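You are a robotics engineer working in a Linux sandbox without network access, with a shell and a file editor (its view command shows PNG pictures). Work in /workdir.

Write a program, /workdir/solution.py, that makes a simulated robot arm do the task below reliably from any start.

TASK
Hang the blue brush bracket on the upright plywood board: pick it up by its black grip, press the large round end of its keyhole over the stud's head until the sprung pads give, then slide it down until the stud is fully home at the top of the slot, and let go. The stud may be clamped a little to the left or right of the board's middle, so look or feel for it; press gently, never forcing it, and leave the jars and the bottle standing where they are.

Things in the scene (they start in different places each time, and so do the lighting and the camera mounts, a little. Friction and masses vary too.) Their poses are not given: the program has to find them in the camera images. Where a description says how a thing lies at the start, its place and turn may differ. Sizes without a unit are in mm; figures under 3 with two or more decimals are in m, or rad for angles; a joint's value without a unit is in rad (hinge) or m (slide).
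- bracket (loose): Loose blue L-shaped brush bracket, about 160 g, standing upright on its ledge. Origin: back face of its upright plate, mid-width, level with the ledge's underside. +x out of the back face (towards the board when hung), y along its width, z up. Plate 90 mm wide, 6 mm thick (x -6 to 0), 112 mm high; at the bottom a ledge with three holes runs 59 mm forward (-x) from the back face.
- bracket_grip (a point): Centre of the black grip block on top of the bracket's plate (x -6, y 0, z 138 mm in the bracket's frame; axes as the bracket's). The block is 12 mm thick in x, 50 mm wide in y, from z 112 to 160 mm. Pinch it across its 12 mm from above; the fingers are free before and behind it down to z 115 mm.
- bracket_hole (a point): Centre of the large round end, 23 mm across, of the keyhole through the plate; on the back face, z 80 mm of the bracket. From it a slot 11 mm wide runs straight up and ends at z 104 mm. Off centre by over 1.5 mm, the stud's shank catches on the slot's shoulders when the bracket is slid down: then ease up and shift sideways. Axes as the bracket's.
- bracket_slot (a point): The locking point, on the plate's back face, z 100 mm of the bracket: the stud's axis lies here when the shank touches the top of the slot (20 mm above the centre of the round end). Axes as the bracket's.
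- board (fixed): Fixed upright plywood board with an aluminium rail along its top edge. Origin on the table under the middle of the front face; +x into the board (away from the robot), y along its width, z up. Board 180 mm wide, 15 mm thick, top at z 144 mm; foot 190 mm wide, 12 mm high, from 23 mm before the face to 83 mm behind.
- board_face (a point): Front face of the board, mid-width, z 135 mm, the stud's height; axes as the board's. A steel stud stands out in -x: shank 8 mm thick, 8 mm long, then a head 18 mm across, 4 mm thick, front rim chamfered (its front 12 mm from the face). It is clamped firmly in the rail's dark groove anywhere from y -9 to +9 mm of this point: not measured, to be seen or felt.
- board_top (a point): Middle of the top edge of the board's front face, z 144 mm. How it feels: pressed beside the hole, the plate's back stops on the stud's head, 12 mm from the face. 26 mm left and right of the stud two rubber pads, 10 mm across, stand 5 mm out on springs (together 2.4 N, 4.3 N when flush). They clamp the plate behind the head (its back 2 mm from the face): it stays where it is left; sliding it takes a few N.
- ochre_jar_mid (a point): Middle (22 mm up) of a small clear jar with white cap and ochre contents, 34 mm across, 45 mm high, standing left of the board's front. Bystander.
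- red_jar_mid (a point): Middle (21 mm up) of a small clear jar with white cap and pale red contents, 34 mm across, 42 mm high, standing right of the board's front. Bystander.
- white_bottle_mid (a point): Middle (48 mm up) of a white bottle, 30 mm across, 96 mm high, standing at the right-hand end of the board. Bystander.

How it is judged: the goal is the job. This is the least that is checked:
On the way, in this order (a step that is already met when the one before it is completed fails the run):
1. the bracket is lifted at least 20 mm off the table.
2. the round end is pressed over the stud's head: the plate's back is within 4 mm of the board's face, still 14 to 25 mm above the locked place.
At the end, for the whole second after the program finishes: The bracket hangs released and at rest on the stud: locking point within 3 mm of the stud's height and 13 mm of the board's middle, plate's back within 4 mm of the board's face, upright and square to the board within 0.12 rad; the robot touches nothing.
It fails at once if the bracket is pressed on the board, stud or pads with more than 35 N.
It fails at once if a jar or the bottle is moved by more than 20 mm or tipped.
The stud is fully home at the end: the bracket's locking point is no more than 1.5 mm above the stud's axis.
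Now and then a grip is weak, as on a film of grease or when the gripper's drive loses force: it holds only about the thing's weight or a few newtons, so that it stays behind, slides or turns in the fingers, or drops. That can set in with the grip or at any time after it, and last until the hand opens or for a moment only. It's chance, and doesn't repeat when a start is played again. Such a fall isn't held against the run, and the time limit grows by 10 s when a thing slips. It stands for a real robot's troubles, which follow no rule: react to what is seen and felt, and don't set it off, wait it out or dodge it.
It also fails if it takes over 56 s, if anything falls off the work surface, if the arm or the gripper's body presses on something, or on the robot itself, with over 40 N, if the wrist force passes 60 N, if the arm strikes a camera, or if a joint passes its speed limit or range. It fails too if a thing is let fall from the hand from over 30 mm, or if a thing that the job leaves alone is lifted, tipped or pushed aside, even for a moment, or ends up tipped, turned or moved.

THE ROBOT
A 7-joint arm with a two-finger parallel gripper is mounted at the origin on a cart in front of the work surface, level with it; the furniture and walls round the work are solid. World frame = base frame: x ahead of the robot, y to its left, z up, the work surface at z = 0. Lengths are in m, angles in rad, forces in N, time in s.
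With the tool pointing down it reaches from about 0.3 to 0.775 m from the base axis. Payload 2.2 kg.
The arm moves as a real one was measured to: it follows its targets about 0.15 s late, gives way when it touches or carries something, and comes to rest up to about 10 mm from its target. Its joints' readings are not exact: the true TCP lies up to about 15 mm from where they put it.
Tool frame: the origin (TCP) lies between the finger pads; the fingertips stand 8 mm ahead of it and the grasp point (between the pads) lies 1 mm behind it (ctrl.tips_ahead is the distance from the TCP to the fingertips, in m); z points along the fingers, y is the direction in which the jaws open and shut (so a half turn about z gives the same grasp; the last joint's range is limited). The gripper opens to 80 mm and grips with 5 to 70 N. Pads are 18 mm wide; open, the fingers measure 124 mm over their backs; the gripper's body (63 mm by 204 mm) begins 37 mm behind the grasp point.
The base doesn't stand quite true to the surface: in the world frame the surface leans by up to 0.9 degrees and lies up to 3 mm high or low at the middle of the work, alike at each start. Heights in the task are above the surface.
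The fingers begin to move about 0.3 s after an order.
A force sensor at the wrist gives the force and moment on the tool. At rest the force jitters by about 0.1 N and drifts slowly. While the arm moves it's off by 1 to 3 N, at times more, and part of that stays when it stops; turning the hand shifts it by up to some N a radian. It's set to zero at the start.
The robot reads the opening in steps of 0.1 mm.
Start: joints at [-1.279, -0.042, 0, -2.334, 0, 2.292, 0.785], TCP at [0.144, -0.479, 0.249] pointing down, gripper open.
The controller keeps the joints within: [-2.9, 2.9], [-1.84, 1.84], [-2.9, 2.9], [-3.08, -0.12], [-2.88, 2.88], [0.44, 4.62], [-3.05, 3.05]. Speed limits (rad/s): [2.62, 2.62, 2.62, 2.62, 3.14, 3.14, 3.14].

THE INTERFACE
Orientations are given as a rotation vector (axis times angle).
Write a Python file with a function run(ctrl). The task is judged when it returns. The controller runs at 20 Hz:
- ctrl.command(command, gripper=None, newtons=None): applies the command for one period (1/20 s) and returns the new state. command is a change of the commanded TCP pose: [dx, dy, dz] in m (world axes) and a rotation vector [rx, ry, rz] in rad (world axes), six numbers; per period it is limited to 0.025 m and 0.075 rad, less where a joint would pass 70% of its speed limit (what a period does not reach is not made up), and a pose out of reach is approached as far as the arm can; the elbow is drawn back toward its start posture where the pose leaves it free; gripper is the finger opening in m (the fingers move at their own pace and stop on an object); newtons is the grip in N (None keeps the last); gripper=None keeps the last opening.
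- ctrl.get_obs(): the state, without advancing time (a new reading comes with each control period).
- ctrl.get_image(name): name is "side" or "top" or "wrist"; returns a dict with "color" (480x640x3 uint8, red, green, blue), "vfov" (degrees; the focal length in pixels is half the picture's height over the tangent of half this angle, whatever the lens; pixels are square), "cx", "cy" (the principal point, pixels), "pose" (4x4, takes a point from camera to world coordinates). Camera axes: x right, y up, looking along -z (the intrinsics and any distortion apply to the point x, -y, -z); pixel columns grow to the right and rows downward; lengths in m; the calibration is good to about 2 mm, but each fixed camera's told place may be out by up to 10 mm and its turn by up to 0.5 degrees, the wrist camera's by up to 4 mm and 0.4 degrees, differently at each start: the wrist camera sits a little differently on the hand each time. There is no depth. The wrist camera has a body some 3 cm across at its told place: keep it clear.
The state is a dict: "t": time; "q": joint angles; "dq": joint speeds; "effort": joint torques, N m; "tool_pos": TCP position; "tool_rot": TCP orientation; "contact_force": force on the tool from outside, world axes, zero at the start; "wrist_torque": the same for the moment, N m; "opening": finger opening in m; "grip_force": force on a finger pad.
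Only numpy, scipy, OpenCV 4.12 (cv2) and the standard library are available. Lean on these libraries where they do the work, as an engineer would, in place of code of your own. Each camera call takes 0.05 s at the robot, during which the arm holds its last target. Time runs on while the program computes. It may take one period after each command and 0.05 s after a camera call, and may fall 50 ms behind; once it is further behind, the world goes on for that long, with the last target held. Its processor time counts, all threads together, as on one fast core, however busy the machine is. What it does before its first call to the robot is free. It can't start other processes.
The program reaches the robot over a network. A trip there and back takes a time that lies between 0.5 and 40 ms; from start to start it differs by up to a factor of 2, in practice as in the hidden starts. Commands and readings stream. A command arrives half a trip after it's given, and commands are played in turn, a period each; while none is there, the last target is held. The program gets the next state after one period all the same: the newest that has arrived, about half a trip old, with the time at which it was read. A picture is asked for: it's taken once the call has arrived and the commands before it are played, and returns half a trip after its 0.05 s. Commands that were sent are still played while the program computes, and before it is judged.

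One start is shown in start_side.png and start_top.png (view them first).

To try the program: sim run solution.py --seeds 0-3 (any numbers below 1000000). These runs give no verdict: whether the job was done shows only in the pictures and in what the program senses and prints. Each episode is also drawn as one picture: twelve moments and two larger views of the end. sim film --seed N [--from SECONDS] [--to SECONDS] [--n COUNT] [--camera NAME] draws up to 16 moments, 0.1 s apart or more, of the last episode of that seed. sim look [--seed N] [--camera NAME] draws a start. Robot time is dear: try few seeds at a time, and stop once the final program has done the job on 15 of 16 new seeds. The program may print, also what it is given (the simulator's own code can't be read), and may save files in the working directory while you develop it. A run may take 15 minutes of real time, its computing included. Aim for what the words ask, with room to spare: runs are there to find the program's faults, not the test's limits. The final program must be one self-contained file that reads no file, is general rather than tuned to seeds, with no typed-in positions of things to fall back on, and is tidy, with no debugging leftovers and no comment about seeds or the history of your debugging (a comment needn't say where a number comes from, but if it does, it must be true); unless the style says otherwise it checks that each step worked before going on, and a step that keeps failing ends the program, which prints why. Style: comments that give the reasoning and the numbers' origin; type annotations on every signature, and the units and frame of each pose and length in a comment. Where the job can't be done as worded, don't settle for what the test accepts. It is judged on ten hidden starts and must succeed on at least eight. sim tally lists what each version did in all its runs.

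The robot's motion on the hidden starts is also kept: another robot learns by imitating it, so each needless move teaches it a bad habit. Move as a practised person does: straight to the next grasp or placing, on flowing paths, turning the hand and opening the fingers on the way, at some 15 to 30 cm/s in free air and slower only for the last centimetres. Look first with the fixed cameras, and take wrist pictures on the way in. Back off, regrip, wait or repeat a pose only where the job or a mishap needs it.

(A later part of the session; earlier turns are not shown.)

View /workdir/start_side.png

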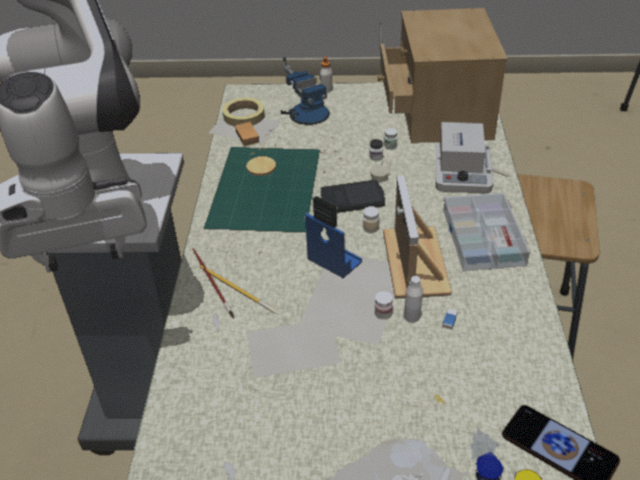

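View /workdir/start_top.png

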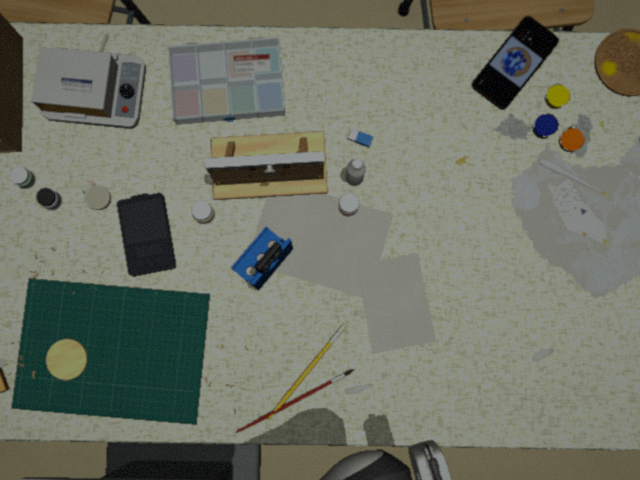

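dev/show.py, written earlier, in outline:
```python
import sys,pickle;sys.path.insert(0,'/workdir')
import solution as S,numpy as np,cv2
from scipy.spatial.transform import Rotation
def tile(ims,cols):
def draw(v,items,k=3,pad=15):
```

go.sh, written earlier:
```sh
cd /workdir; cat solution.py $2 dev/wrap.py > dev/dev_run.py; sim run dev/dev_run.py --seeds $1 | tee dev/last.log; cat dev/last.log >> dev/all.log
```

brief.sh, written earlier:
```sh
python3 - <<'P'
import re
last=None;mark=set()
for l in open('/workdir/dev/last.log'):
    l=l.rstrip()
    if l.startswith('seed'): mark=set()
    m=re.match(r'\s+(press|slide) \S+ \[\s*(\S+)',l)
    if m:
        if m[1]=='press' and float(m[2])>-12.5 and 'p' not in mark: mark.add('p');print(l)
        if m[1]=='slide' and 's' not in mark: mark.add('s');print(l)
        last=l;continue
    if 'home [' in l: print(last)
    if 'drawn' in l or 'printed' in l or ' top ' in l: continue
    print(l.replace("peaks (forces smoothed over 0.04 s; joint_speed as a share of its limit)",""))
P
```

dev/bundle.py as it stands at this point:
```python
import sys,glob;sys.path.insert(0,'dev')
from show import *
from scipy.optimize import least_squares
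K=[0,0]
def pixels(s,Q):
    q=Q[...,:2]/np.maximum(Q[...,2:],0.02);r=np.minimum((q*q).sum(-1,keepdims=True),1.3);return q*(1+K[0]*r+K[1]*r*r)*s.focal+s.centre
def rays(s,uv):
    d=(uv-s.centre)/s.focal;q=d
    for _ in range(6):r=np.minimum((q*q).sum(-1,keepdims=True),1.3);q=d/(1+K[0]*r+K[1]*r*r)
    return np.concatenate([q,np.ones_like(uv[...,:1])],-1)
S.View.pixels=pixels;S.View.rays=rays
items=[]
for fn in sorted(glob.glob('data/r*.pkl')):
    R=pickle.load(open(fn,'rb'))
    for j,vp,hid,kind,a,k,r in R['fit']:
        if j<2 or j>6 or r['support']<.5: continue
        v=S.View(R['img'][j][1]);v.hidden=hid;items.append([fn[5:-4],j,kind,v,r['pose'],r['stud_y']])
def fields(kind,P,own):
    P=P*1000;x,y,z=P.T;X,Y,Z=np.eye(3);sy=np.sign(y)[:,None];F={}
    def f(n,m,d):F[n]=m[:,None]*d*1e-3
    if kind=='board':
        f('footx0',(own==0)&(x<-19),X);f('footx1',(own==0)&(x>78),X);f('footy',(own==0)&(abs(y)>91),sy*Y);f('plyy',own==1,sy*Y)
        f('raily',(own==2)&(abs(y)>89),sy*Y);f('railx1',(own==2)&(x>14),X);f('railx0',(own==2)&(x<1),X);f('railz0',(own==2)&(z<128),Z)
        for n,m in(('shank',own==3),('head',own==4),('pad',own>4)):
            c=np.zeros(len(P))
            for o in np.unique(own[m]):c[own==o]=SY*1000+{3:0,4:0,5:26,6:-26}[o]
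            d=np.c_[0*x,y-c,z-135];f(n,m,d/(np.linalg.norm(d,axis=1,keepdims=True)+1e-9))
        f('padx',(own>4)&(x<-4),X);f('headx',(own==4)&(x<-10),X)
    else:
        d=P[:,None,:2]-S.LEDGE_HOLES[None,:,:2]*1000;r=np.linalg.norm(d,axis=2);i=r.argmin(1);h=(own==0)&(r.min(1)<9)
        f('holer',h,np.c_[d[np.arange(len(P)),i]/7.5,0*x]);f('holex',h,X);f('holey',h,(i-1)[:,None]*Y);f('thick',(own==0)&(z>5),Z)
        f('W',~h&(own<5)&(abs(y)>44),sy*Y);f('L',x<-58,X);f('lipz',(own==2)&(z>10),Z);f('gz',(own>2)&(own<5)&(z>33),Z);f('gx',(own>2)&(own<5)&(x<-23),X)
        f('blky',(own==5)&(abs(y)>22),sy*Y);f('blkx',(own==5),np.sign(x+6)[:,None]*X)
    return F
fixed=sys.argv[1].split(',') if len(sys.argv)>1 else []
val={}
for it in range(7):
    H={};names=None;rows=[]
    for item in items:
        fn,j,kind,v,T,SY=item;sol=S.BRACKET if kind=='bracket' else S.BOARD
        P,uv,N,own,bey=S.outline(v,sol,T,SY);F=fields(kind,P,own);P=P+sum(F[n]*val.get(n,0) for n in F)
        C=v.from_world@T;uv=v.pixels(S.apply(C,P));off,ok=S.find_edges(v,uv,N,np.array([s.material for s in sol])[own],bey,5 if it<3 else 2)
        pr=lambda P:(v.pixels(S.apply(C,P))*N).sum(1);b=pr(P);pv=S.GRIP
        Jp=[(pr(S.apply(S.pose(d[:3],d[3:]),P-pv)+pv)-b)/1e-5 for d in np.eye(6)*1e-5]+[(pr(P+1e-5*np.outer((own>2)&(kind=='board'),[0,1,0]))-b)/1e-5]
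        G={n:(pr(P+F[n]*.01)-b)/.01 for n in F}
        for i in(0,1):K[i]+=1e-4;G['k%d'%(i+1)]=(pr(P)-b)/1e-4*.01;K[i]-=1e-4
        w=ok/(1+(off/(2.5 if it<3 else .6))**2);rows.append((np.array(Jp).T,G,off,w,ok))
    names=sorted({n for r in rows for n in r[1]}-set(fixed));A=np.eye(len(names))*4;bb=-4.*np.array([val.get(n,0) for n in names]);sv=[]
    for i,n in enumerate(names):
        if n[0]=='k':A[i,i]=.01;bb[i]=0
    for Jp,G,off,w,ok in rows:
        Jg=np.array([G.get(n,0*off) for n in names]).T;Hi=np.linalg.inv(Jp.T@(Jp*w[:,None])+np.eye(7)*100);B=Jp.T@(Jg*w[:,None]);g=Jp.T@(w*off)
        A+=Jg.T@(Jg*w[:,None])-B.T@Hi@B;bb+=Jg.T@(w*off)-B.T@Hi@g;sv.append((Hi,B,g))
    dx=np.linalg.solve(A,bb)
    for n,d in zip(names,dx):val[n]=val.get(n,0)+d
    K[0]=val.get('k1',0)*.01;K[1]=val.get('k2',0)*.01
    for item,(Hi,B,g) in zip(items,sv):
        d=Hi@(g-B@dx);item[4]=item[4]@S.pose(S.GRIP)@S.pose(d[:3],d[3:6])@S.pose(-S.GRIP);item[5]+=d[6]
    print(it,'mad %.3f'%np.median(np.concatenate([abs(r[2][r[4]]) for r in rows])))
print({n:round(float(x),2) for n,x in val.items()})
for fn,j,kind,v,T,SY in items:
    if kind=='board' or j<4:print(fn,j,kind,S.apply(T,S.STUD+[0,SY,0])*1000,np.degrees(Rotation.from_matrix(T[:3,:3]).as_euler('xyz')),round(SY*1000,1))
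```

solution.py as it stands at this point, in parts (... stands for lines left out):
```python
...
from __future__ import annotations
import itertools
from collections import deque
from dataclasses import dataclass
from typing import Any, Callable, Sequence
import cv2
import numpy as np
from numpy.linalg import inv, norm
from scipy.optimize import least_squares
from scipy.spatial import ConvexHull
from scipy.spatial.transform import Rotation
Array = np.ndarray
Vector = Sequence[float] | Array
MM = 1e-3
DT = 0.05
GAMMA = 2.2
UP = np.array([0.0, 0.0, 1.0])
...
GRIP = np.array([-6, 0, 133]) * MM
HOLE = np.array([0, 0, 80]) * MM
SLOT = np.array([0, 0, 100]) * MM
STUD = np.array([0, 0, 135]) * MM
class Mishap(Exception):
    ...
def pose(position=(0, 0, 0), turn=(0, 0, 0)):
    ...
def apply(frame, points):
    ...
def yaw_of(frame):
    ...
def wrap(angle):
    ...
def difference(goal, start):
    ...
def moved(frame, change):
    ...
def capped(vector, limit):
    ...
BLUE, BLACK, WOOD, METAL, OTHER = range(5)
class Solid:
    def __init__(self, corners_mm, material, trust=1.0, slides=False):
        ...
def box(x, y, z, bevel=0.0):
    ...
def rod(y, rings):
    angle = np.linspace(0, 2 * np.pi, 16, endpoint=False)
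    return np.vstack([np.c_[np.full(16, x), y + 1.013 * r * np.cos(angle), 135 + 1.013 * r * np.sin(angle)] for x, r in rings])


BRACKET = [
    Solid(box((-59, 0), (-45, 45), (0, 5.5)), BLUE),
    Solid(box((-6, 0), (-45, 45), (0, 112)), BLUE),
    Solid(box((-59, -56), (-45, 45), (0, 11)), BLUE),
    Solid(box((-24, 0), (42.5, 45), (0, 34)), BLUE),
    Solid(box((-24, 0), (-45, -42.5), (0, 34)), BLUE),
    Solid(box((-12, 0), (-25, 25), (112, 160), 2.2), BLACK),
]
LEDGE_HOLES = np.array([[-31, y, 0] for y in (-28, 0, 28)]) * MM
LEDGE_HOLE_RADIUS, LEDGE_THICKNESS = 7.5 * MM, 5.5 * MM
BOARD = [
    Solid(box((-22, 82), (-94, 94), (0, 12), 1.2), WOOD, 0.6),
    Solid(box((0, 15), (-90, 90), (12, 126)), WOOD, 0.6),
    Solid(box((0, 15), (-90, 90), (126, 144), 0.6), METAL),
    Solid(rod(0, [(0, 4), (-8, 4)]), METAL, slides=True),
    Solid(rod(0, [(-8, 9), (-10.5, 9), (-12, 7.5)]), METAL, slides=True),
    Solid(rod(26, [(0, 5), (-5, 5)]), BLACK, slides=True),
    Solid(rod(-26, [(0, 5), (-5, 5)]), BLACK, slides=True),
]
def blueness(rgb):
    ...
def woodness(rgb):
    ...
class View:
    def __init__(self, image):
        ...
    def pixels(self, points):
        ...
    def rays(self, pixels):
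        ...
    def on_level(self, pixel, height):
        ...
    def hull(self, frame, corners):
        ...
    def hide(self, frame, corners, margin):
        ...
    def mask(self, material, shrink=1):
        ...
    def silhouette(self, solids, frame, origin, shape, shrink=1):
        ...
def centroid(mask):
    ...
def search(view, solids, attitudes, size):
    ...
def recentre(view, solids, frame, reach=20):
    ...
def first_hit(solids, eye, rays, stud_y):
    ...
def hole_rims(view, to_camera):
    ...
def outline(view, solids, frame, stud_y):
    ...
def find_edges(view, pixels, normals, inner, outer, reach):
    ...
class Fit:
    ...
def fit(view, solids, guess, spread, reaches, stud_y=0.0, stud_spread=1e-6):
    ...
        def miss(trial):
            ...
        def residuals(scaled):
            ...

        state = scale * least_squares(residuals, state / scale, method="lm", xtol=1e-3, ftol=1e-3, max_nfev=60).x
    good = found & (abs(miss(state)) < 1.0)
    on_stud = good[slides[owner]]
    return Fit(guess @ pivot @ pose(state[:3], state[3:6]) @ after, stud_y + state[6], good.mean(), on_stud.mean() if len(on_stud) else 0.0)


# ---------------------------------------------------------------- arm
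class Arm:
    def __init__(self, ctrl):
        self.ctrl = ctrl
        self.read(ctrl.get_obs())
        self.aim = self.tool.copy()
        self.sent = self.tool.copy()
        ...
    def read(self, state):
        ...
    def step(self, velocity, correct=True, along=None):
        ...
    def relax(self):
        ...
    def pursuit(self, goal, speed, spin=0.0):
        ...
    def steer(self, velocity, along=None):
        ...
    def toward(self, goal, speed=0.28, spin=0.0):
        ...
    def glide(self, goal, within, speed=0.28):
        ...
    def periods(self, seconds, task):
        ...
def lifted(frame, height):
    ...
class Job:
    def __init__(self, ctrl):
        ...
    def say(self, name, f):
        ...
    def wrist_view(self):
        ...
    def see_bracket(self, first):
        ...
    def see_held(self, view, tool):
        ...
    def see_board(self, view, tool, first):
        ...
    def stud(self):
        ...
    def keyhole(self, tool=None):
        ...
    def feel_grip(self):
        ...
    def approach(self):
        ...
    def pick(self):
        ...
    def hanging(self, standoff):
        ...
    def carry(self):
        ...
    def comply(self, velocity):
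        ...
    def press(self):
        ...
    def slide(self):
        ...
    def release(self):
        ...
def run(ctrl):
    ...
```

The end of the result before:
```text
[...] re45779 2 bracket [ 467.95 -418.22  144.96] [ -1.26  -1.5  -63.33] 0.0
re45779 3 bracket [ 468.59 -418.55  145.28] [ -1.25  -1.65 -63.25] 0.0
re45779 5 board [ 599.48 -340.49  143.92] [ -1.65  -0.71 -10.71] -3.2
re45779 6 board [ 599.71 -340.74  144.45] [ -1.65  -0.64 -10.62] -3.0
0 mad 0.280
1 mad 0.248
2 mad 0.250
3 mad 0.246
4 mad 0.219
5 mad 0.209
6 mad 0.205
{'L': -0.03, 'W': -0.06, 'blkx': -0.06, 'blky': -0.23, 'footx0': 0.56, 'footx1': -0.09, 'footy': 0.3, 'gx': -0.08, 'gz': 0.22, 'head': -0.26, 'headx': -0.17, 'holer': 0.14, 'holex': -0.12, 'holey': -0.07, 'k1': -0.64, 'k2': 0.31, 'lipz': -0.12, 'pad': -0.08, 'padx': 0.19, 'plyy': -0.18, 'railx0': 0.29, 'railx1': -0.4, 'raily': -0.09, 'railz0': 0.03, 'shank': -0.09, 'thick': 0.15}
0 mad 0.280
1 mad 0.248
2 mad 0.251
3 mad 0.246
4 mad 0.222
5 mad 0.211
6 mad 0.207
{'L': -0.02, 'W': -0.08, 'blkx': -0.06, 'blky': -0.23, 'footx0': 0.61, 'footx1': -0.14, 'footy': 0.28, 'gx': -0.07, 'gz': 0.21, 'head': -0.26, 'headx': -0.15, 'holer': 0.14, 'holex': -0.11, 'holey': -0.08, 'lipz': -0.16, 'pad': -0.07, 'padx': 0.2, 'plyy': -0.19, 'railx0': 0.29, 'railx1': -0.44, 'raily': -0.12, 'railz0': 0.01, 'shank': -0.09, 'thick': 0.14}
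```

```bash
cd /workdir; python3 - <<'E'
s=open('solution.py').read()
def rep(a,b):
    global s
    assert a in s,a
    s=s.replace(a,b)
rep("y + 1.013 * r * np.cos(angle), 135 + 1.013 * r * np.sin(angle)","y + r * np.cos(angle), 135 + r * np.sin(angle)")
rep("box((-22, 82), (-94, 94), (0, 12), 1.2)","box((-21.5, 82), (-94.3, 94.3), (0, 12), 1.2)")
rep("box((0, 15), (-90, 90), (126, 144), 0.6)","box((0.3, 14.6), (-90, 90), (126, 144), 0.6)")
rep("box((-12, 0), (-25, 25), (112, 160), 2.2)","box((-12, 0), (-24.8, 24.8), (112, 160), 2.2)")
rep("= 7.5 * MM, 5.5 * MM","= 7.6 * MM, 5.5 * MM")
rep("# ---------------------------------------------------------------- arm",'''def scan_for_stud(view, board):
    points, _, normals, owner, beyond = outline(view, BOARD, board, 0.0)
    keep = np.array([solid.slides for solid in BOARD])[owner]
    if not keep.any():
        return 0.0
    shifts = np.arange(-11, 11.5, 1.0) * MM
    points = points[keep] + shifts[:, None, None] * [0, 1, 0]
    pixels = view.pixels(apply(view.from_world @ board, points))
    telling = abs(((pixels[-1] - pixels[0]) * normals[keep]).sum(1))
    inner = np.array([solid.material for solid in BOARD])[owner]
    normals, inner, beyond = (np.concatenate([a[keep]] * len(shifts)) for a in (normals, inner, beyond))
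    _, found = find_edges(view, pixels.reshape(-1, 2), normals, inner, beyond, 1)
    return shifts[np.convolve(found.reshape(len(shifts), -1) @ telling, [1, 2, 1], "same").argmax()]


# ---------------------------------------------------------------- arm''')
open('solution.py','w').write(s)
E
cat > dev/ev.py <<'E'
import sys,glob,time;sys.path.insert(0,'dev')
from show import *
rng=np.random.default_rng(0);inv=np.linalg.inv
for fn in sorted(glob.glob('data/r*.pkl')):
    R=pickle.load(open(fn,'rb'));F={}
    for j,vp,hid,kind,a,k,r in R['fit']:F[j,kind]=(hid,a,r)
    if (6,'board') not in F or fn.endswith('22678042.pkl'): continue
    V=lambda j,kind:(lambda v:(setattr(v,'hidden',F[j,kind][0]),v)[1])(S.View(R['img'][j][1]))
    out=[]
    top=S.View(R['img'][1][1]);ts=S.scan_for_stud(top,F[1,'board'][2]['pose'])
    for rep in range(3):
        g=S.moved(F[5,'board'][1][0],np.r_[rng.normal(0,.002,3),0,0,rng.normal(0,.01)]*(rep>0))
        t=time.time();v=V(5,'board');f=S.fit(v,S.BOARD[:3],g,[.006]*3+[.02,.02,.02],(14,7));sy=S.scan_for_stud(v,f.pose)
        f=S.fit(v,S.BOARD,f.pose,[.006]*3+[.02,.02,.02],(5,3,2),sy,.002);t=time.time()-t
        f2=S.fit(V(6,'board'),S.BOARD,f.pose,[.004]*3+[.01,.01,.02],(7,4,2),f.stud_y,.001)
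        h=S.fit(V(6,'bracket'),S.BRACKET,F[6,'bracket'][1][0],F[6,'bracket'][1][1],(8,3,2))
        home=S.View(R['img'][7][1]).pose@inv(S.View(R['img'][6][1]).pose)@h.pose
        k=[S.apply(inv(q.pose@S.pose(S.STUD+[0,q.stud_y,0]))@home,S.HOLE)*1000 for q in (f,f2)]
        print(fn[5:-4],'t %.3f top %.0f scan %.0f  sy %.1f %.1f sup %.2f %.2f %.2f %.2f'%(t,ts*1000,sy*1000,f.stud_y*1000,f2.stud_y*1000,f.support,f.stud_support,f2.support,f2.stud_support),k[0].round(1),k[1].round(1))
E
python3 dev/ev.py; cat > dev/fir.py <<'E'
import sys,glob;sys.path.insert(0,'dev')
from show import *
from scipy.optimize import nnls
X={0:[],1:[],2:[]};Y={0:[],1:[],2:[]}
for fn in sorted(glob.glob('data/r*.pkl')):
    C=pickle.load(open(fn,'rb'))['cmd'];t=np.array([c[3]['t'] for c in C]);d=np.array([c[0][:3] for c in C]);p=np.array([c[3]['tool_pos'] for c in C]);F=np.array([c[3]['contact_force'] for c in C])
    D=[];P=[];ok=[]
    for i in range(1,len(C)):
        if t[i]-t[i-1]>.08: D.append(0*d[i]);P.append(0*d[i]);ok.append(0)
        D.append(d[i]);P.append(p[i]-p[i-1]);ok.append(t[i]-t[i-1]<.06 and t[i]<7)
    D=np.array(D)
    for i in range(14,len(D)):
        if ok[i]:
            for a in range(3):X[a].append(D[i-13:i+1,a][::-1]);Y[a].append(P[i][a])
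for a in range(3):
    x=np.array(X[a]);r=np.diff(np.eye(14),2,axis=0)*.003;k=np.linalg.lstsq(np.vstack([x,r]),np.r_[Y[a],np.zeros(12)],rcond=None)[0];print(a,k,np.cumsum(k))
E
python3 dev/fir.py
```

```text
r20fbf7 t 0.050 top 7 scan 7  sy 7.0 6.8 sup 0.91 0.87 0.84 0.87 [ -0.6  -1.7 -19.6] [ -1.   -0.9 -20.1]
r20fbf7 t 0.039 top 7 scan 7  sy 7.0 6.8 sup 0.83 0.86 0.85 0.86 [ -0.5  -1.7 -19.6] [ -0.9  -0.9 -20. ]
r20fbf7 t 0.041 top 7 scan 7  sy 7.0 6.8 sup 0.84 0.86 0.83 0.85 [ -0.5  -1.7 -19.6] [ -0.9  -0.9 -20. ]
r22899529 t 0.042 top 2 scan 4  sy 2.9 1.8 sup 0.87 0.78 0.89 0.89 [ -0.7  -1.4 -19.7] [ -2.1  -0.8 -19.4]
r22899529 t 0.036 top 2 scan 4  sy 3.2 1.9 sup 0.84 0.79 0.88 0.90 [ -0.6  -1.4 -19.8] [ -2.1  -0.8 -19.5]
r22899529 t 0.039 top 2 scan 4  sy 2.9 1.8 sup 0.86 0.79 0.89 0.90 [ -0.7  -1.4 -19.8] [ -2.1  -0.8 -19.4]
r22899530 t 0.045 top -5 scan -2  sy -2.5 -2.2 sup 0.79 0.82 0.89 0.93 [ -0.6  -3.1 -18.9] [ -1.1  -1.8 -19.9]
r22899530 t 0.041 top -5 scan -2  sy -2.5 -2.2 sup 0.79 0.81 0.88 0.93 [ -0.6  -3.1 -18.9] [ -1.1  -1.8 -19.9]
r22899530 t 0.042 top -5 scan -2  sy -2.5 -2.2 sup 0.80 0.81 0.89 0.93 [ -0.6  -3.1 -18.9] [ -1.1  -1.9 -19.9]
r5e87c3 t 0.041 top -6 scan -7  sy -8.0 -8.2 sup 0.82 0.79 0.93 0.83 [ -0.4  -2.5 -20.4] [ -0.4  -1.5 -20.6]
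r5e87c3 t 0.042 top -6 scan -8  sy -8.8 -8.3 sup 0.82 0.78 0.93 0.83 [ -0.3  -2.3 -20.6] [ -0.4  -1.4 -20.8]
r5e87c3 t 0.043 top -6 scan -8  sy -8.1 -8.2 sup 0.79 0.78 0.93 0.83 [ -0.3  -2.3 -20.5] [ -0.4  -1.5 -20.7]
r70babc t 0.042 top 2 scan 4  sy 3.5 3.2 sup 0.85 0.79 0.90 0.77 [ -0.7   1.6 -20.5] [ -0.5   1.8 -21.5]
r70babc t 0.040 top 2 scan 4  sy 3.5 3.2 sup 0.85 0.79 0.90 0.77 [ -0.7   1.6 -20.5] [ -0.5   1.8 -21.5]
r70babc t 0.043 top 2 scan 4  sy 3.5 3.2 sup 0.85 0.80 0.90 0.77 [ -0.7   1.6 -20.5] [ -0.5   1.8 -21.5]
r78b151 t 0.044 top 2 scan 2  sy 1.4 1.5 sup 0.85 0.86 0.92 0.86 [-10.5   0.6  -2.4] [-10.6   1.5  -2.3]
r78b151 t 0.040 top 2 scan 2  sy 1.5 1.5 sup 0.84 0.84 0.92 0.86 [-10.6   0.6  -2.4] [-10.6   1.5  -2.3]
r78b151 t 0.047 top 2 scan 2  sy 1.5 1.5 sup 0.83 0.85 0.92 0.86 [-10.6   0.6  -2.4] [-10.6   1.5  -2.3]
rd07fa4 t 0.043 top 6 scan 6  sy 6.3 5.6 sup 0.62 0.69 0.87 0.89 [ -1.   -3.1 -20.8] [ -1.5  -1.8 -20.6]
rd07fa4 t 0.042 top 6 scan 6  sy 6.3 5.6 sup 0.62 0.68 0.88 0.87 [ -1.   -3.2 -20.8] [ -1.5  -1.8 -20.6]
rd07fa4 t 0.044 top 6 scan 6  sy 6.3 5.7 sup 0.62 0.69 0.86 0.90 [ -1.   -3.1 -20.8] [ -1.4  -1.8 -20.6]
re45779 t 0.046 top -4 scan -2  sy -2.5 -2.7 sup 0.84 0.84 0.88 0.94 [ -0.1  -1.8 -19.2] [ -0.3  -1.6 -20.1]
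re45779 t 0.043 top -4 scan -2  sy -2.5 -2.7 sup 0.83 0.84 0.88 0.95 [ -0.1  -1.8 -19.2] [ -0.3  -1.6 -20.1]
re45779 t 0.041 top -4 scan -1  sy -2.2 -2.7 sup 0.85 0.84 0.90 0.95 [ -0.   -1.9 -19.2] [ -0.2  -1.7 -20.2]
0 [-0.07 -0.1   0.21  0.36  0.32  0.19  0.08  0.01 -0.03 -0.02 -0.01 -0.01 -0.   -0.01] [-0.07 -0.17  0.04  0.4   0.73  0.91  0.99  1.    0.97  0.96  0.95  0.94  0.93  0.92]
1 [-0.03 -0.01  0.18  0.37  0.39  0.21  0.04 -0.06 -0.05 -0.04 -0.    0.03  0.02 -0.03] [-0.03 -0.04  0.14  0.51  0.9   1.11  1.16  1.09  1.04  0.99  0.99  1.02  1.04  1.01]
2 [ 0.02  0.05  0.07  0.19  0.25  0.26  0.2   0.1   0.   -0.07 -0.08 -0.04  0.01  0.05] [0.02 0.06 0.13 0.33 0.58 0.84 1.04 1.14 1.14 1.06 0.99 0.95 0.96 1.01]
```

```bash
cd /workdir; python3 - <<'E'
s=open('solution.py').read()
s=s[:s.index("# ---------------------------------------------------------------- arm")]
s+='''# ---------------------------------------------------------------- arm
RESPONSE = np.array([0.0, 0.0, 0.15, 0.3, 0.3, 0.2, 0.05])
NO_AXES = np.zeros((3, 3))


class Arm:
    def __init__(self, ctrl):
        self.ctrl = ctrl
        self.read(ctrl.get_obs())
        self.aim = self.tool.copy()
        self.sent = deque([self.aim] * len(RESPONSE), maxlen=len(RESPONSE))
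        self.velocity = np.zeros(6)
        self.trim = np.zeros(6)
        self.forces = deque([self.force], maxlen=5)
        self.focus = np.eye(4)
        self.fingers = (None, None)

    def read(self, state):
        self.state = state
        self.tool = pose(state["tool_pos"], state["tool_rot"])
        self.force = np.array(state["contact_force"])

    def picture(self, camera):
        self.sent.appendleft(self.sent[0])
        return View(self.ctrl.get_image(camera))

    def step(self, velocity, free=np.eye(3), free_turn=True):
        self.velocity = velocity
        self.aim = moved(self.aim @ self.focus, velocity * DT) @ inv(self.focus)
        behind = np.array([difference(sent @ self.focus, self.tool @ self.focus) for sent in self.sent])
        travel = (behind[0] - behind[-1]) / (len(behind) * DT)
        calm = 1 / (1 + (norm(travel[:3]) / 0.13) ** 4 + (norm(travel[3:]) / 0.4) ** 4)
        change = calm * (RESPONSE @ behind) - self.trim
        self.trim += np.r_[0.25 * free @ change[:3], 0.12 * free_turn * change[3:]]
        self.trim = np.r_[capped(self.trim[:3], 0.015), capped(self.trim[3:], 0.05)]
        command = difference(moved(self.aim @ self.focus, self.trim) @ inv(self.focus), self.sent[0])
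        command = np.r_[capped(command[:3], 0.0249), capped(command[3:], 0.0749)]
        self.sent.appendleft(moved(self.sent[0], command))
        self.read(self.ctrl.command(command, *self.fingers))
        self.forces.append(self.force)

    def hold(self):
        self.step(np.zeros(6), NO_AXES, False)

    def relax(self):
        self.aim, self.trim = self.tool.copy(), np.zeros(6)
        self.hold()

    def pursuit(self, goal, speed, spin=0.0):
        gap = difference(goal @ self.focus, self.aim @ self.focus)
        if spin * gap[5] < 0 and abs(gap[5]) > 2.0:
            gap[3:] *= 1 - 2 * np.pi / norm(gap[3:])
        length = np.array([norm(gap[:3]), norm(gap[3:])]) + 1e-9
        rate = np.minimum.reduce([[speed, 1.35], np.sqrt(2 * np.array([0.45, 3.0]) * length), 8 * length])
        if length[1] > 0.3:
            rate[0] = min(rate[0], max(0.1, 1.4 * length[0] * rate[1] / length[1]))
        return np.r_[gap[:3] * rate[0] / length[0], gap[3:] * rate[1] / length[1]]

    def steer(self, velocity, free=np.eye(3)):
        change = velocity - self.velocity
        self.step(self.velocity + np.r_[capped(change[:3], 0.9 * DT), capped(change[3:], 5.0 * DT)], free)

    def toward(self, goal, speed=0.28, spin=0.0):
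        self.steer(self.pursuit(goal, speed, spin))

    def glide(self, goal, within, speed=0.28):
        while norm(difference(goal, self.aim) * np.repeat([1, 0.1], 3)) > within:
            self.toward(goal, speed)

    def periods(self, seconds, task):
        end = self.state["t"] + seconds
        while self.state["t"] < end:
            yield
        raise Mishap(f"could not {task} in {seconds:g} s")

    def open(self, width):
        self.fingers = (0.04, 20.0)
        for _ in self.periods(2, "open the fingers"):
            if self.state["opening"] > width:
                return
            self.hold()


def lifted(frame, height):
    return moved(frame, np.r_[height * UP, 0, 0, 0])


def across(axis):
    return np.eye(3) - np.outer(axis, axis)


# ---------------------------------------------------------------- job
class Job:
    def __init__(self, ctrl):
        self.arm = Arm(ctrl)
        self.mount = inv(self.arm.tool) @ self.arm.picture("wrist").pose
        top = self.arm.picture("top")
        flat = [10 * MM, 10 * MM, 1e-4, 1e-4, 1e-4, 0.1]
        guess = search(top, BOARD[:3], [pose(turn=a * UP) for a in np.radians(np.arange(-45, 46, 3))], 190)[0][1]
        found = fit(top, BOARD[:3], guess, flat, (6, 3, 2))
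        self.board, self.stud_y = found.pose, scan_for_stud(top, found.pose)
        guesses = search(top, BRACKET, [pose(turn=a * UP) for a in np.radians(np.arange(0, 360, 8))], 110)
        best = max((fit(top, BRACKET, g, flat, (4, 2)) for _, g in guesses[:2]), key=lambda f: f.support)
        self.bracket = best.pose
        self.wrist_knows_board = False
        self.offset = np.zeros(3)
        self.say("top board", found)
        self.say("top bracket", best)

    def say(self, name, f):
        print("%.2f" % self.arm.state["t"], name, (f.pose[:3, 3] * 1000).round(1), np.degrees(Rotation.from_matrix(f.pose[:3, :3]).as_euler("xyz")).round(1),
              "stud %.1f sup %.2f %.2f" % (f.stud_y * 1000, f.support, f.stud_support))

    def wrist_view(self):
        view = self.arm.picture("wrist")
        tool = view.pose @ inv(self.mount)
        half = self.arm.state["opening"] / 2 / MM
        for side in (-1, 1):
            finger = np.vstack([box((-9, 9), (half, half + 12), (-10, 8)), box((-12, 12), (half, half + 28), (-45, -35))])
            view.hide(tool, finger * [1, side, 1] * MM, 14)
        return view, tool

    def see_bracket(self, first):
        view, _ = self.wrist_view()
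        guess = recentre(view, BRACKET, self.bracket) if first else self.bracket
        found = fit(view, BRACKET, guess, [8 * MM] * 3 + [0.02, 0.02, 0.04], (12, 5, 2) if first else (8, 3, 2))
        self.say("bracket", found)
        if found.support < 0.5:
            return False
        if not self.wrist_knows_board:
            self.board = moved(self.board, np.r_[found.pose[:3, 3] - self.bracket[:3, 3], 0, 0, 0])
        self.bracket = found.pose
        return True

    def see_held(self, view, tool):
        spread = [2 * MM, 4 * MM, 4 * MM, 0.03, 0.01, 0.01]
        found = fit(view, BRACKET, tool @ self.held, spread, (8, 3, 2))
        if found.support < 0.65:
            guesses = [tool @ self.held @ pose(GRIP + [0, 0, drop]) @ pose(-GRIP) for drop in (-0.02, -0.01, 0.01)]
            wide = [3 * MM, 8 * MM, 8 * MM, 0.15, 0.08, 0.01]
            found = max([found] + [fit(view, BRACKET, g, wide, (24, 10, 4, 2)) for g in guesses], key=lambda f: f.support)
        held = inv(tool) @ found.pose
        change = difference(inv(self.held) @ held @ pose(GRIP), pose(GRIP))
        print("%.2f" % self.arm.state["t"], "held", (change[:3] * 1000).round(1), np.degrees(change[3:]).round(1), "sup %.2f" % found.support, "grip %.1f" % self.arm.state["grip_force"])
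        if found.support < 0.5:
            return False
        self.held = held
        slip = difference(held @ self.grasp, np.eye(4))
        return abs(slip[2]) < 11 * MM and norm(slip[3:]) < 0.1

    def see_board(self, view, tool, first):
        for solid in BRACKET:
            view.hide(tool @ self.held, solid.corners, 5)
        if first:
            spread = [6 * MM] * 3 + [0.02] * 3
            guess = fit(view, BOARD[:3], recentre(view, BOARD[:3], self.board, 12), spread, (14, 7)).pose
            found = fit(view, BOARD, guess, spread, (5, 3, 2), scan_for_stud(view, guess), 2 * MM)
        else:
            found = fit(view, BOARD, self.board, [4 * MM] * 3 + [0.01, 0.01, 0.02], (7, 4, 2), self.stud_y, 1 * MM)
        self.say("board", found)
        print("    stud", (apply(found.pose, STUD + [0, found.stud_y, 0]) * 1000).round(2), "hole", (self.keyhole(tool)*1000).round(1))
        if found.support < 0.4 or found.stud_support < 0.4:
            return False
        self.board, self.stud_y, self.wrist_knows_board = found.pose, found.stud_y, True
        return True

    def look_ahead(self, first):
        view, tool = self.wrist_view()
        if not self.see_held(view, tool):
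            raise Mishap("the bracket has slipped in the fingers")
        return self.see_board(view, tool, first)

    def stud(self):
        return self.board @ pose(STUD + [0, self.stud_y, 0] + self.offset)

    def keyhole(self, tool=None):
        return apply(inv(self.stud()) @ (self.arm.tool if tool is None else tool) @ self.held, HOLE)

    def holding(self):
        return 6 * MM < self.arm.state["opening"] < 25 * MM and self.arm.fingers[0] == 0

    def feel_grip(self):
        if not self.holding():
            raise Mishap("the bracket has left the fingers")
        if self.arm.state["grip_force"] < 20:
            raise Mishap("the grip has gone weak")

    def approach(self):
        arm = self.arm
        arm.focus = np.eye(4)
        turn = wrap(yaw_of(self.board) - yaw_of(self.bracket))
        options = []
        for side in (1, -1):
            grasp = pose(GRIP, side * np.pi / 2 * UP) @ pose(turn=(np.pi, 0, 0))
            end = yaw_of(self.board @ grasp)
            for swing in (turn, turn - np.sign(turn) * 2 * np.pi):
                start = end - swing
                joint7 = np.pi / 4 + np.arctan2(self.bracket[1, 3], self.bracket[0, 3]) - start
                now = np.pi / 4 + arm.state["q"][0] + arm.state["q"][2] - arm.state["q"][6]
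                if abs(joint7) < 2.75:
                    options.append((abs(start - now) + abs(swing), np.sign(start - now), np.sign(swing), grasp))
        _, spin, self.spin, self.grasp = min(options, key=lambda o: o[0])
        arm.fingers = (0.04, 20.0)
        looks = 0
        for _ in arm.periods(6, "reach the bracket"):
            goal = self.bracket @ self.grasp
            gap = difference(goal, arm.tool)
            off = norm(gap[:2]) + 0.06 * abs(gap[5])
            if off < (0.11, 0.035, 0)[looks]:
                looks += self.see_bracket(looks == 0)
            if looks == 2 and off < 0.010:
                break
            arm.toward(lifted(goal, 0.05 + min(0.04, 0.6 * off)), spin=spin)

    def close(self):
        arm = self.arm
        goal = self.bracket @ self.grasp
        for _ in arm.periods(3, "close on the grip"):
            if norm(difference(goal, arm.tool)[:3]) < 0.022:
                arm.fingers = (0.0, 50.0)
            if arm.fingers[0] == 0 and (arm.state["grip_force"] > 25 or arm.state["opening"] < 0.0125):
                break
            arm.toward(goal, 0.15)
        arm.relax()
        print("closed", arm.state["t"], arm.state["opening"], arm.state["grip_force"], (difference(goal, arm.tool) * 1000).round(1))
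        self.held = inv(arm.tool) @ self.bracket
        self.tare = arm.force

    def lift(self):
        arm = self.arm
        start = arm.tool.copy()
        checked = False
        for _ in arm.periods(3, "lift the bracket"):
            height = arm.tool[2, 3] - start[2, 3]
            self.feel_grip()
            if height > 0.010 and not checked:
                if not self.see_held(*self.wrist_view()):
                    raise Mishap("the bracket has stayed behind")
                checked = True
            if height > 0.038:
                break
            arm.toward(lifted(start, 0.075), 0.18)

    def hanging(self, standoff):
        return self.stud() @ pose((-standoff, 0, 0), (0, 0.006, 0)) @ pose(-HOLE) @ inv(self.held)

    def carry(self):
        arm = self.arm
        arm.focus = pose(apply(self.held, HOLE))
        misses = 0
        for _ in arm.periods(6, "bring the bracket before the stud"):
            self.feel_grip()
            off = norm(self.keyhole()[1:]) + 0.06 * abs(difference(self.hanging(0.0), arm.tool)[5])
            if off < 0.022 and self.keyhole()[0] > -0.11:
                if self.look_ahead(True):
                    break
                misses += 1
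                if misses > 8:
                    raise Mishap("no stud")
            arm.toward(lifted(self.hanging(0.05 + min(0.05, 0.9 * off)), min(0.015, 0.15 * off)), 0.22, spin=self.spin)

    def felt(self):
        return (self.arm.force - self.tare) @ self.board[:3, :3]

    def comply(self, velocity):
        axes = self.board[:3, :3]
        pitch = difference(self.arm.tool @ self.held, self.board)[3:] @ axes[:, 1]
        self.arm.step(np.r_[axes @ velocity, -3.0 * max(pitch - 0.01, 0) * axes[:, 1]], np.outer(axes[:, 1], axes[:, 1]), False)

    def trace(self, name):
        print("   %s %.2f" % (name, self.arm.state["t"]), (self.keyhole() * 1000).round(1), self.felt().round(1), np.degrees(difference(self.arm.tool @ self.held, self.board)[3:]).round(1))

    def press_once(self):
        arm = self.arm
        looks = deque([-0.055, -0.029])
        for _ in arm.periods(6, "press the keyhole over the stud"):
            at = self.keyhole()
            if at[0] < -0.004:
                self.feel_grip()
            if looks and at[0] > looks[0]:
                self.look_ahead(False)
                while looks and at[0] > looks[0]:
                    looks.popleft()
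            if at[0] < -0.016:
                self.tare = np.mean(arm.forces, axis=0)
            force, normal = self.felt(), self.board[:3, 0]
            self.trace("press")
            if at[0] > -0.016 and force[0] < (-5.5 if at[0] > -0.002 or at[0] < -0.009 else -8):
                return at[0] > -0.005
            standoff = -self.keyhole(arm.aim)[0]
            speed = np.clip(2.5 * (standoff - 0.010), 0.025, 0.12)
            if at[0] < -0.013:
                speed *= np.clip(2 - norm(at[1:]) / (1.0 * MM + 0.25 * max(-at[0] - 0.018, 0)), 0.2 if at[0] < -0.016 else 0, 1)
            if at[0] < -0.006:
                arm.steer(arm.pursuit(self.hanging(standoff), 0.1) + np.r_[normal * speed, 0, 0, 0], across(normal))
            else:
                self.comply([speed, 0.002 * force[1], 0.002 * force[2]])

    def press(self):
        for y, z in [(0, 0), (0, 0), (0, 2), (0, -2), (2, 0), (-2, 0)]:
            self.offset = np.array([0, y, z]) * MM
            if self.press_once():
                return
            print("The plate stopped on the stud's head; easing off.")
            self.arm.relax()
            for _ in self.arm.periods(2, "ease off the stud"):
                if self.keyhole()[0] < -0.022:
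                    break
                self.arm.toward(self.hanging(0.026), 0.08)
        raise Mishap("the keyhole would not go over the stud's head")

    def slide_once(self):
        for _ in self.arm.periods(3, "slide the bracket down"):
            at, force = self.keyhole(), self.felt()
            self.trace("slide")
            if force[2] > (7.5 if at[2] < -0.017 else 13) or at[2] < -0.036:
                return force
            self.comply([0.003 * (force[0] + 5.5), 0.002 * force[1], -0.03])

    def slide(self):
        arm = self.arm
        for shift in np.array([1.5, -3.0, 4.0, -5.0, 0.0]) * MM:
            force = self.slide_once()
            print("home", (self.keyhole() * 1000).round(1), force.round(1))
            arm.relax()
            view, tool = self.wrist_view()
            view.hide(self.board, BOARD[2].corners, 4)
            firm = self.see_held(view, tool) and arm.state["grip_force"] > 20
            at = self.keyhole(tool)
            print("home seen", (at * 1000).round(1))
            if at[2] < -0.017 and force[2] > 7.5:
                return
            if not firm:
                raise Mishap("the fingers slid on the grip")
            print("The shank caught on the slot's shoulder; easing up.")
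            side = -np.sign(at[1])
            for _ in range(8):
                self.comply([0.003 * (self.felt()[0] + 5.5), side * shift / (8 * DT), 0.015])
        raise Mishap("the shank would not enter the slot")

    def release(self):
        arm = self.arm
        arm.open(0.020)
        arm.glide(lifted(arm.tool, 0.06), 0.002, 0.2)
        view, _ = self.wrist_view()
        view.hide(self.board, BOARD[2].corners, 4)
        home = self.stud() @ pose([-0.002, 0, 0] - SLOT)
        found = fit(view, BRACKET, home, [2 * MM, 3 * MM, 3 * MM, 0.03, 0.01, 0.01], (6, 3, 2))
        slot = apply(inv(self.stud()) @ found.pose, SLOT)
        print("final %.2f" % arm.state["t"], (slot * 1000).round(1), found.support)
        if found.support < 0.4 or abs(slot[2]) > 3.5 * MM:
            raise Mishap("the bracket does not hang on the stud")


def run(ctrl):
    job = Job(ctrl)
    try:
        job.approach()
        job.close()
        job.lift()
        job.carry()
        job.press()
        job.slide()
        job.release()
    except Mishap as mishap:
        print("MISHAP", job.arm.state["t"], mishap)
        for _ in range(3):
            for _ in range(4):
                job.arm.steer(np.zeros(6), NO_AXES)
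            print(job.arm.state["opening"], job.arm.state["grip_force"], job.arm.force)
            job.wrist_view()
'''
open('solution.py','w').write(s)
E
bash dev/go.sh 4,6,12,13 >/dev/null || bash dev/go.sh 4-6; bash dev/brief.sh;  awk '/^seed 4: ran/,/^seed 6: ran/' dev/last.log | grep -E 'press|slide' | awk 'NR%2'
```

```text
seed 4: ran (10.37 s, 0.07 s of it while the program computed)
  : {'wrist_N': 13.88, 'joint_speed': 0.24}
    REC r51c2e5
    1.60 bracket [ 459.1 -211.6    1.1] [-0.8 -0.1 11. ] stud 0.0 sup 0.89 0.00
    1.97 bracket [ 460.3 -212.9    3.1] [-1.2 -0.1 10.6] stud 0.0 sup 0.96 0.00
    closed 3.4833 0.011741999999999999 49.98165786266327 [-2.1  1.1  0.3 -1.7 -3.3 -0.6]
    3.83 held [ 0.7  1.4 -0.7] [-0.   0.1  0.2] sup 0.91 grip 50.0
    4.60 held [-0.   0.1 -0.4] [-0.  0.  0.] sup 0.91 grip 50.0
    4.60 board [ 556.6 -286.9    4.8] [ -1.4  -1.5 -14.6] stud 1.6 sup 0.88 0.87
        stud [ 554.37 -281.31  139.71] hole [-105.9    1.    10.9]
    5.11 held [-0.   0.1 -0.1] [ 0. -0.  0.] sup 0.92 grip 50.0
    5.11 board [ 555.6 -287.3    4.5] [ -1.5  -1.  -14.6] stud 1.5 sup 0.89 0.89
        stud [ 554.52 -281.89  139.39] hole [-51.6   5.    1.8]
    5.53 held [-0.1 -0.   0.1] [-0. -0.  0.] sup 0.92 grip 50.0
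    5.53 board [ 554.2 -287.5    4.9] [ -1.6  -0.6 -14.4] stud 1.2 sup 0.89 0.78
        stud [ 554.   -282.46  139.8 ] hole [-27.5   1.2  -0.6]
       press 6.19 [-12.    0.4  -0. ] [-0.3  0.3  0.1] [ 0.4  0.1 -0.1]
       slide 6.94 [ 0.3 -0.1 -0.1] [-5.6  0.6  2.9] [ 0.4  1.1 -0. ]
       slide 7.89 [ -0.4   0.  -21.1] [-7.2  1.  10.5] [ 0.2  1.1 -0. ]
    home [ -0.4   0.  -21.1] [-7.2  1.  10.5]
    7.94 held [ 0.1 -0.1  0.2] [ 0.1  0.3 -0.1] sup 0.99 grip 50.0
    home seen [ -0.5  -0.1 -21.1]
    final 9.00 [-2.1 -1.1 -0.9] 0.8707865168539326
seed 6: ran (10.59 s, 0.09 s of it while the program computed)
  : {'wrist_N': 14.17, 'joint_speed': 0.42}
    REC r0a6958
    1.46 bracket [ 471.6 -292.3    9.3] [-0.8  0.6 48.2] stud 0.0 sup 0.97 0.00
    1.82 bracket [ 472.3 -293.3    9.7] [-0.8  0.9 48.1] stud 0.0 sup 0.95 0.00
    closed 3.325 0.011741999999999999 49.99966084957123 [-2.5  1.6 -0.4 -0.5 -4.  -2.1]
    3.67 held [-1.7  0.1 -0.1] [-0.2  0.1  0.2] sup 0.93 grip 35.5
    4.73 held [-0.1  0.2 -0.4] [-0.1  0.1 -0.1] sup 0.83 grip 35.5
    4.73 board [ 568.5 -336.3   10.8] [-1.6 -0.1 -7.2] stud 8.6 sup 0.90 0.88
        stud [ 569.83 -324.14  145.5 ] hole [-92.1   0.4   5.8]
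    5.19 held [ 0.  -0.1  0.2] [-0. -0. -0.] sup 0.90 grip 35.5
    5.19 board [ 569.1 -336.4   11.3] [-1.6 -0.3 -7.1] stud 8.3 sup 0.91 0.78
        stud [ 569.77 -324.39  146.06] hole [-49.1   3.6   1.2]
    5.55 held [-0.   0.1 -0.3] [-0.   0.   0.1] sup 0.89 grip 35.5
    5.55 board [ 568.7 -336.6   12.1] [-1.6 -0.3 -7.1] stud 7.8 sup 0.90 0.83
        stud [ 569.38 -324.94  146.81] hole [-28.6  -0.9  -1.4]
       press 6.16 [-12.3   0.6   0.1] [ 0.2  0.1 -0.2] [ 0.5  0.1 -0.2]
       slide 6.96 [ 0.9  0.6 -0.1] [-5.7  0.7  1.9] [ 0.8  1.  -0.2]
       slide 8.11 [  0.2  -0.9 -25.6] [-8.6  0.1 12.3] [ 0.4  0.6 -0.3]
    home [  0.2  -0.9 -25.6] [-8.6  0.1 12.3]
    8.16 held [-0.   0.5  4.1] [1.1 0.5 0.1] sup 0.99 grip 50.0
    home seen [ -0.2   0.5 -21.6]
    final 9.22 [-2.  -1.3 -0.6] 0.8486486486486486
seed 12: ran (10.88 s, 0.08 s of it while the program computed)
  : {'wrist_N': 13.23, 'joint_speed': 0.43}
    REC ra4417d
    1.50 bracket [ 484.4 -332.     8.9] [   0.3   -1.3 -107.6] stud 0.0 sup 0.83 0.00
    1.87 bracket [ 485.7 -332.5   10.5] [   0.4   -1.4 -107.6] stud 0.0 sup 0.96 0.00
    closed 3.2833 0.011741999999999999 49.72485959529877 [-2.6  1.8 -0.6 -0.5 -5.  -2.6]
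    3.63 held [ 1.6  0.5 -0.4] [0.1 0.6 0.1] sup 0.95 grip 49.7
    5.20 held [-0.  -0.  -0.1] [-0.   0.   0.1] sup 0.98 grip 49.7
    5.20 board [ 601.6 -289.5    9.9] [ -1.3  -1.1 -12.2] stud -2.3 sup 0.90 0.90
        stud [ 599.13 -288.15  144.89] hole [-93.8  -0.1   6.4]
    5.72 held [ 0.  -0.  -0.2] [ 0.1  0.  -0. ] sup 0.97 grip 49.7
    5.72 board [ 601.2 -289.4   10.6] [ -1.2  -1.1 -12.2] stud -1.8 sup 0.88 0.88
        stud [ 598.97 -287.83  145.6 ] hole [-50.3   4.7   1. ]
    6.08 held [-0.   0.   0.1] [ 0. -0.  0.] sup 0.91 grip 49.7
    6.08 board [ 599.7 -289.4   10.6] [ -1.4  -0.4 -12.3] stud -1.9 sup 0.96 0.96
        stud [ 598.99 -287.88  145.56] hole [-27.4  -0.6  -1.5]
       press 6.70 [-11.3  -0.3  -0.1] [-0.3 -0.   0.8] [ 0.1 -0.3  0.4]
       slide 7.45 [ 0.1 -0.7 -0.6] [-5.6  0.4  1.8] [-0.2  1.3  0.8]
       slide 8.40 [ -0.4  -0.3 -20.4] [-9.8  0.4 12.5] [-0.7  1.   0.8]
    home [ -0.4  -0.3 -20.4] [-9.8  0.4 12.5]
    8.45 held [ 0.   0.  -0.1] [-0.3  0.4 -0.4] sup 0.97 grip 49.9
    home seen [ -0.5  -0.6 -20.4]
    final 9.52 [-2.1 -1.6  0.5] 0.9940828402366864
seed 13: ran (11.64 s, 0.06 s of it while the program computed)
  : {'wrist_N': 13.31, 'joint_speed': 0.44}
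    REC r75b055
    1.48 bracket [ 393.3 -225.7    6.4] [   1.4   -0.4 -166.9] stud 0.0 sup 0.93 0.00
    1.70 bracket [ 394.4 -225.5    7.5] [   1.5   -0.4 -167. ] stud 0.0 sup 0.98 0.00
    closed 3.2083 0.011741999999999999 49.635717272758484 [-1.3  0.7 -0.6 -2.7 -1.2  0.3]
    3.61 held [ 1.6 -1.6  0.2] [-0.1  0.3  0. ] sup 0.91 grip 49.6
    5.92 held [-0.1 -0.3 -0.4] [0.  0.1 0. ] sup 0.98 grip 49.6
    5.92 board [ 609.7 -268.6    9.8] [-1.  -0.9 -9.9] stud -7.2 sup 0.96 0.91
        stud [ 606.82 -273.    144.88] hole [-91.5   2.5   6.2]
    6.44 held [ 0.  -0.1 -0.2] [ 0.  0. -0.] sup 0.97 grip 49.6
    6.44 board [ 609.6 -268.6    9.7] [-1.  -0.8 -9.9] stud -7.0 sup 0.92 0.94
        stud [ 607.05 -272.87  144.79] hole [-51.2   3.    1.5]
    6.85 held [0.  0.  0.1] [-0.  -0.  -0.1] sup 0.96 grip 49.6
    6.85 board [ 609.2 -269.1   10.1] [ -1.1  -0.7 -10. ] stud -6.6 sup 0.94 0.98
        stud [ 606.88 -272.82  145.16] hole [-26.7  -0.3  -1.1]
       press 7.47 [-11.4  -0.5   0. ] [-0.1 -0.3  0.5] [0.2 0.3 0.4]
       slide 8.22 [ 0.1 -0.7 -0.4] [-5.8  0.6  1.4] [-0.2  1.4  0.7]
       slide 9.17 [ -0.5  -0.2 -20.8] [-9.1  0.8 14.1] [-0.7  1.   0.7]
    home [ -0.5  -0.2 -20.8] [-9.1  0.8 14.1]
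    9.22 held [-0.   0.3  0.5] [-0.3  0.4 -0.4] sup 0.97 grip 49.9
    home seen [ -0.6  -0.2 -20.3]
    final 10.28 [-1.9 -1.3  0.2] 0.9939393939393939
4 run
       press 4.60 [-105.4   -2.    12.4] [-0.5 -0.  -0.9] [0.4 1.2 6.8]
       press 4.76 [-90.3  -4.2   5.9] [ 1.4 -0.5  1.2] [0.7 1.  2.5]
       press 4.86 [-81.4  -2.1   2.6] [-0.1  1.4  1. ] [0.8 0.9 1.3]
       press 4.96 [-71.2   2.    1.1] [-1.4  0.5 -0.8] [0.9 0.6 0.7]
       press 5.06 [-58.8   4.7   1.6] [-0.1  1.3 -0.5] [0.7 0.  0.3]
       press 5.22 [-41.5   3.9   1.1] [ 1.6 -0.5  0.1] [ 0.6 -1.2 -0. ]
       press 5.33 [-36.7   2.2  -0.8] [-0.4 -0.8  0.2] [ 0.7 -1.1 -0.2]
       press 5.42 [-32.6   1.2  -1.4] [-0.5 -0.2 -0.4] [ 0.8 -0.8 -0.2]
       press 5.53 [-27.5   1.9  -1.2] [ 0.4  0.2 -0.4] [ 0.7 -1.  -0.3]
       press 5.69 [-21.7   2.5  -0.3] [0.4 0.  0.6] [ 0.6 -0.7 -0.3]
       press 5.79 [-20.4   1.9  -0.5] [-0.5 -0.1  0.3] [ 0.6 -0.4 -0.2]
       press 5.89 [-18.8   0.7  -0.3] [-0.3 -0.3 -0.4] [ 0.5 -0.2 -0.2]
       press 5.99 [-16.8   0.   -0.1] [ 0.2 -0.2  0.1] [ 0.5 -0.  -0.2]
       press 6.09 [-14.5   0.   -0. ] [ 0.2  0.4 -0.1] [ 0.4  0.1 -0.1]
       press 6.19 [-12.    0.4  -0. ] [-0.3  0.3  0.1] [ 0.4  0.1 -0.1]
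       press 6.29 [-9.5  0.5 -0.1] [-0.3  0.1  0.2] [ 0.3  0.2 -0. ]
       press 6.39 [-7.   0.4 -0.1] [ 0.4 -0.1  0.1] [ 0.3  0.2 -0. ]
       press 6.49 [-4.7  0.1 -0.2] [-1.9  0.6  1.8] [ 0.2  0.3 -0. ]
       press 6.59 [-4.6  0.  -0.1] [-2.8  0.4  0.5] [ 0.4  0.6 -0. ]
       press 6.69 [-3.6  0.  -0.1] [-2.7  0.1  0.4] [ 0.4  0.8 -0. ]
       press 6.79 [-2.  -0.  -0.1] [-3.6  0.4  0.2] [ 0.4  0.9 -0. ]
       press 6.89 [-0.4 -0.1 -0.1] [-3.8  0.7  1.1] [ 0.4  1.  -0. ]
       slide 6.94 [ 0.3 -0.1 -0.1] [-5.6  0.6  2.9] [ 0.4  1.1 -0. ]
       slide 7.04 [ 0.3 -0.1 -0.1] [-6.5  0.3  2.2] [ 0.5  1.3 -0.1]
       slide 7.14 [ 0.2 -0.1 -0.3] [-6.8  0.5  3.8] [ 0.5  1.4 -0.1]
       slide 7.24 [-0.1 -0.1 -1.3] [-4.3 -0.1  3.5] [ 0.5  1.5 -0.1]
       slide 7.34 [-0.8  0.1 -3.5] [-3.4  0.3  3.5] [ 0.5  1.7 -0.1]
       slide 7.44 [-1.1  0.2 -6.5] [-4.3  0.2  2.8] [ 0.6  1.8 -0.1]
       slide 7.54 [-0.4  0.2 -9.7] [-5.3  0.4  3.6] [ 0.6  1.8 -0. ]
       slide 7.64 [ -0.5   0.1 -13.2] [-6.2  1.2  3.8] [ 0.6  1.8 -0. ]
       slide 7.74 [ -0.6   0.  -16.6] [-5.6  0.3  3.5] [ 0.5  1.6 -0.1]
       slide 7.84 [ -0.5  -0.  -19.7] [-5.5  0.3  3.3] [ 0.3  1.3 -0. ]
```

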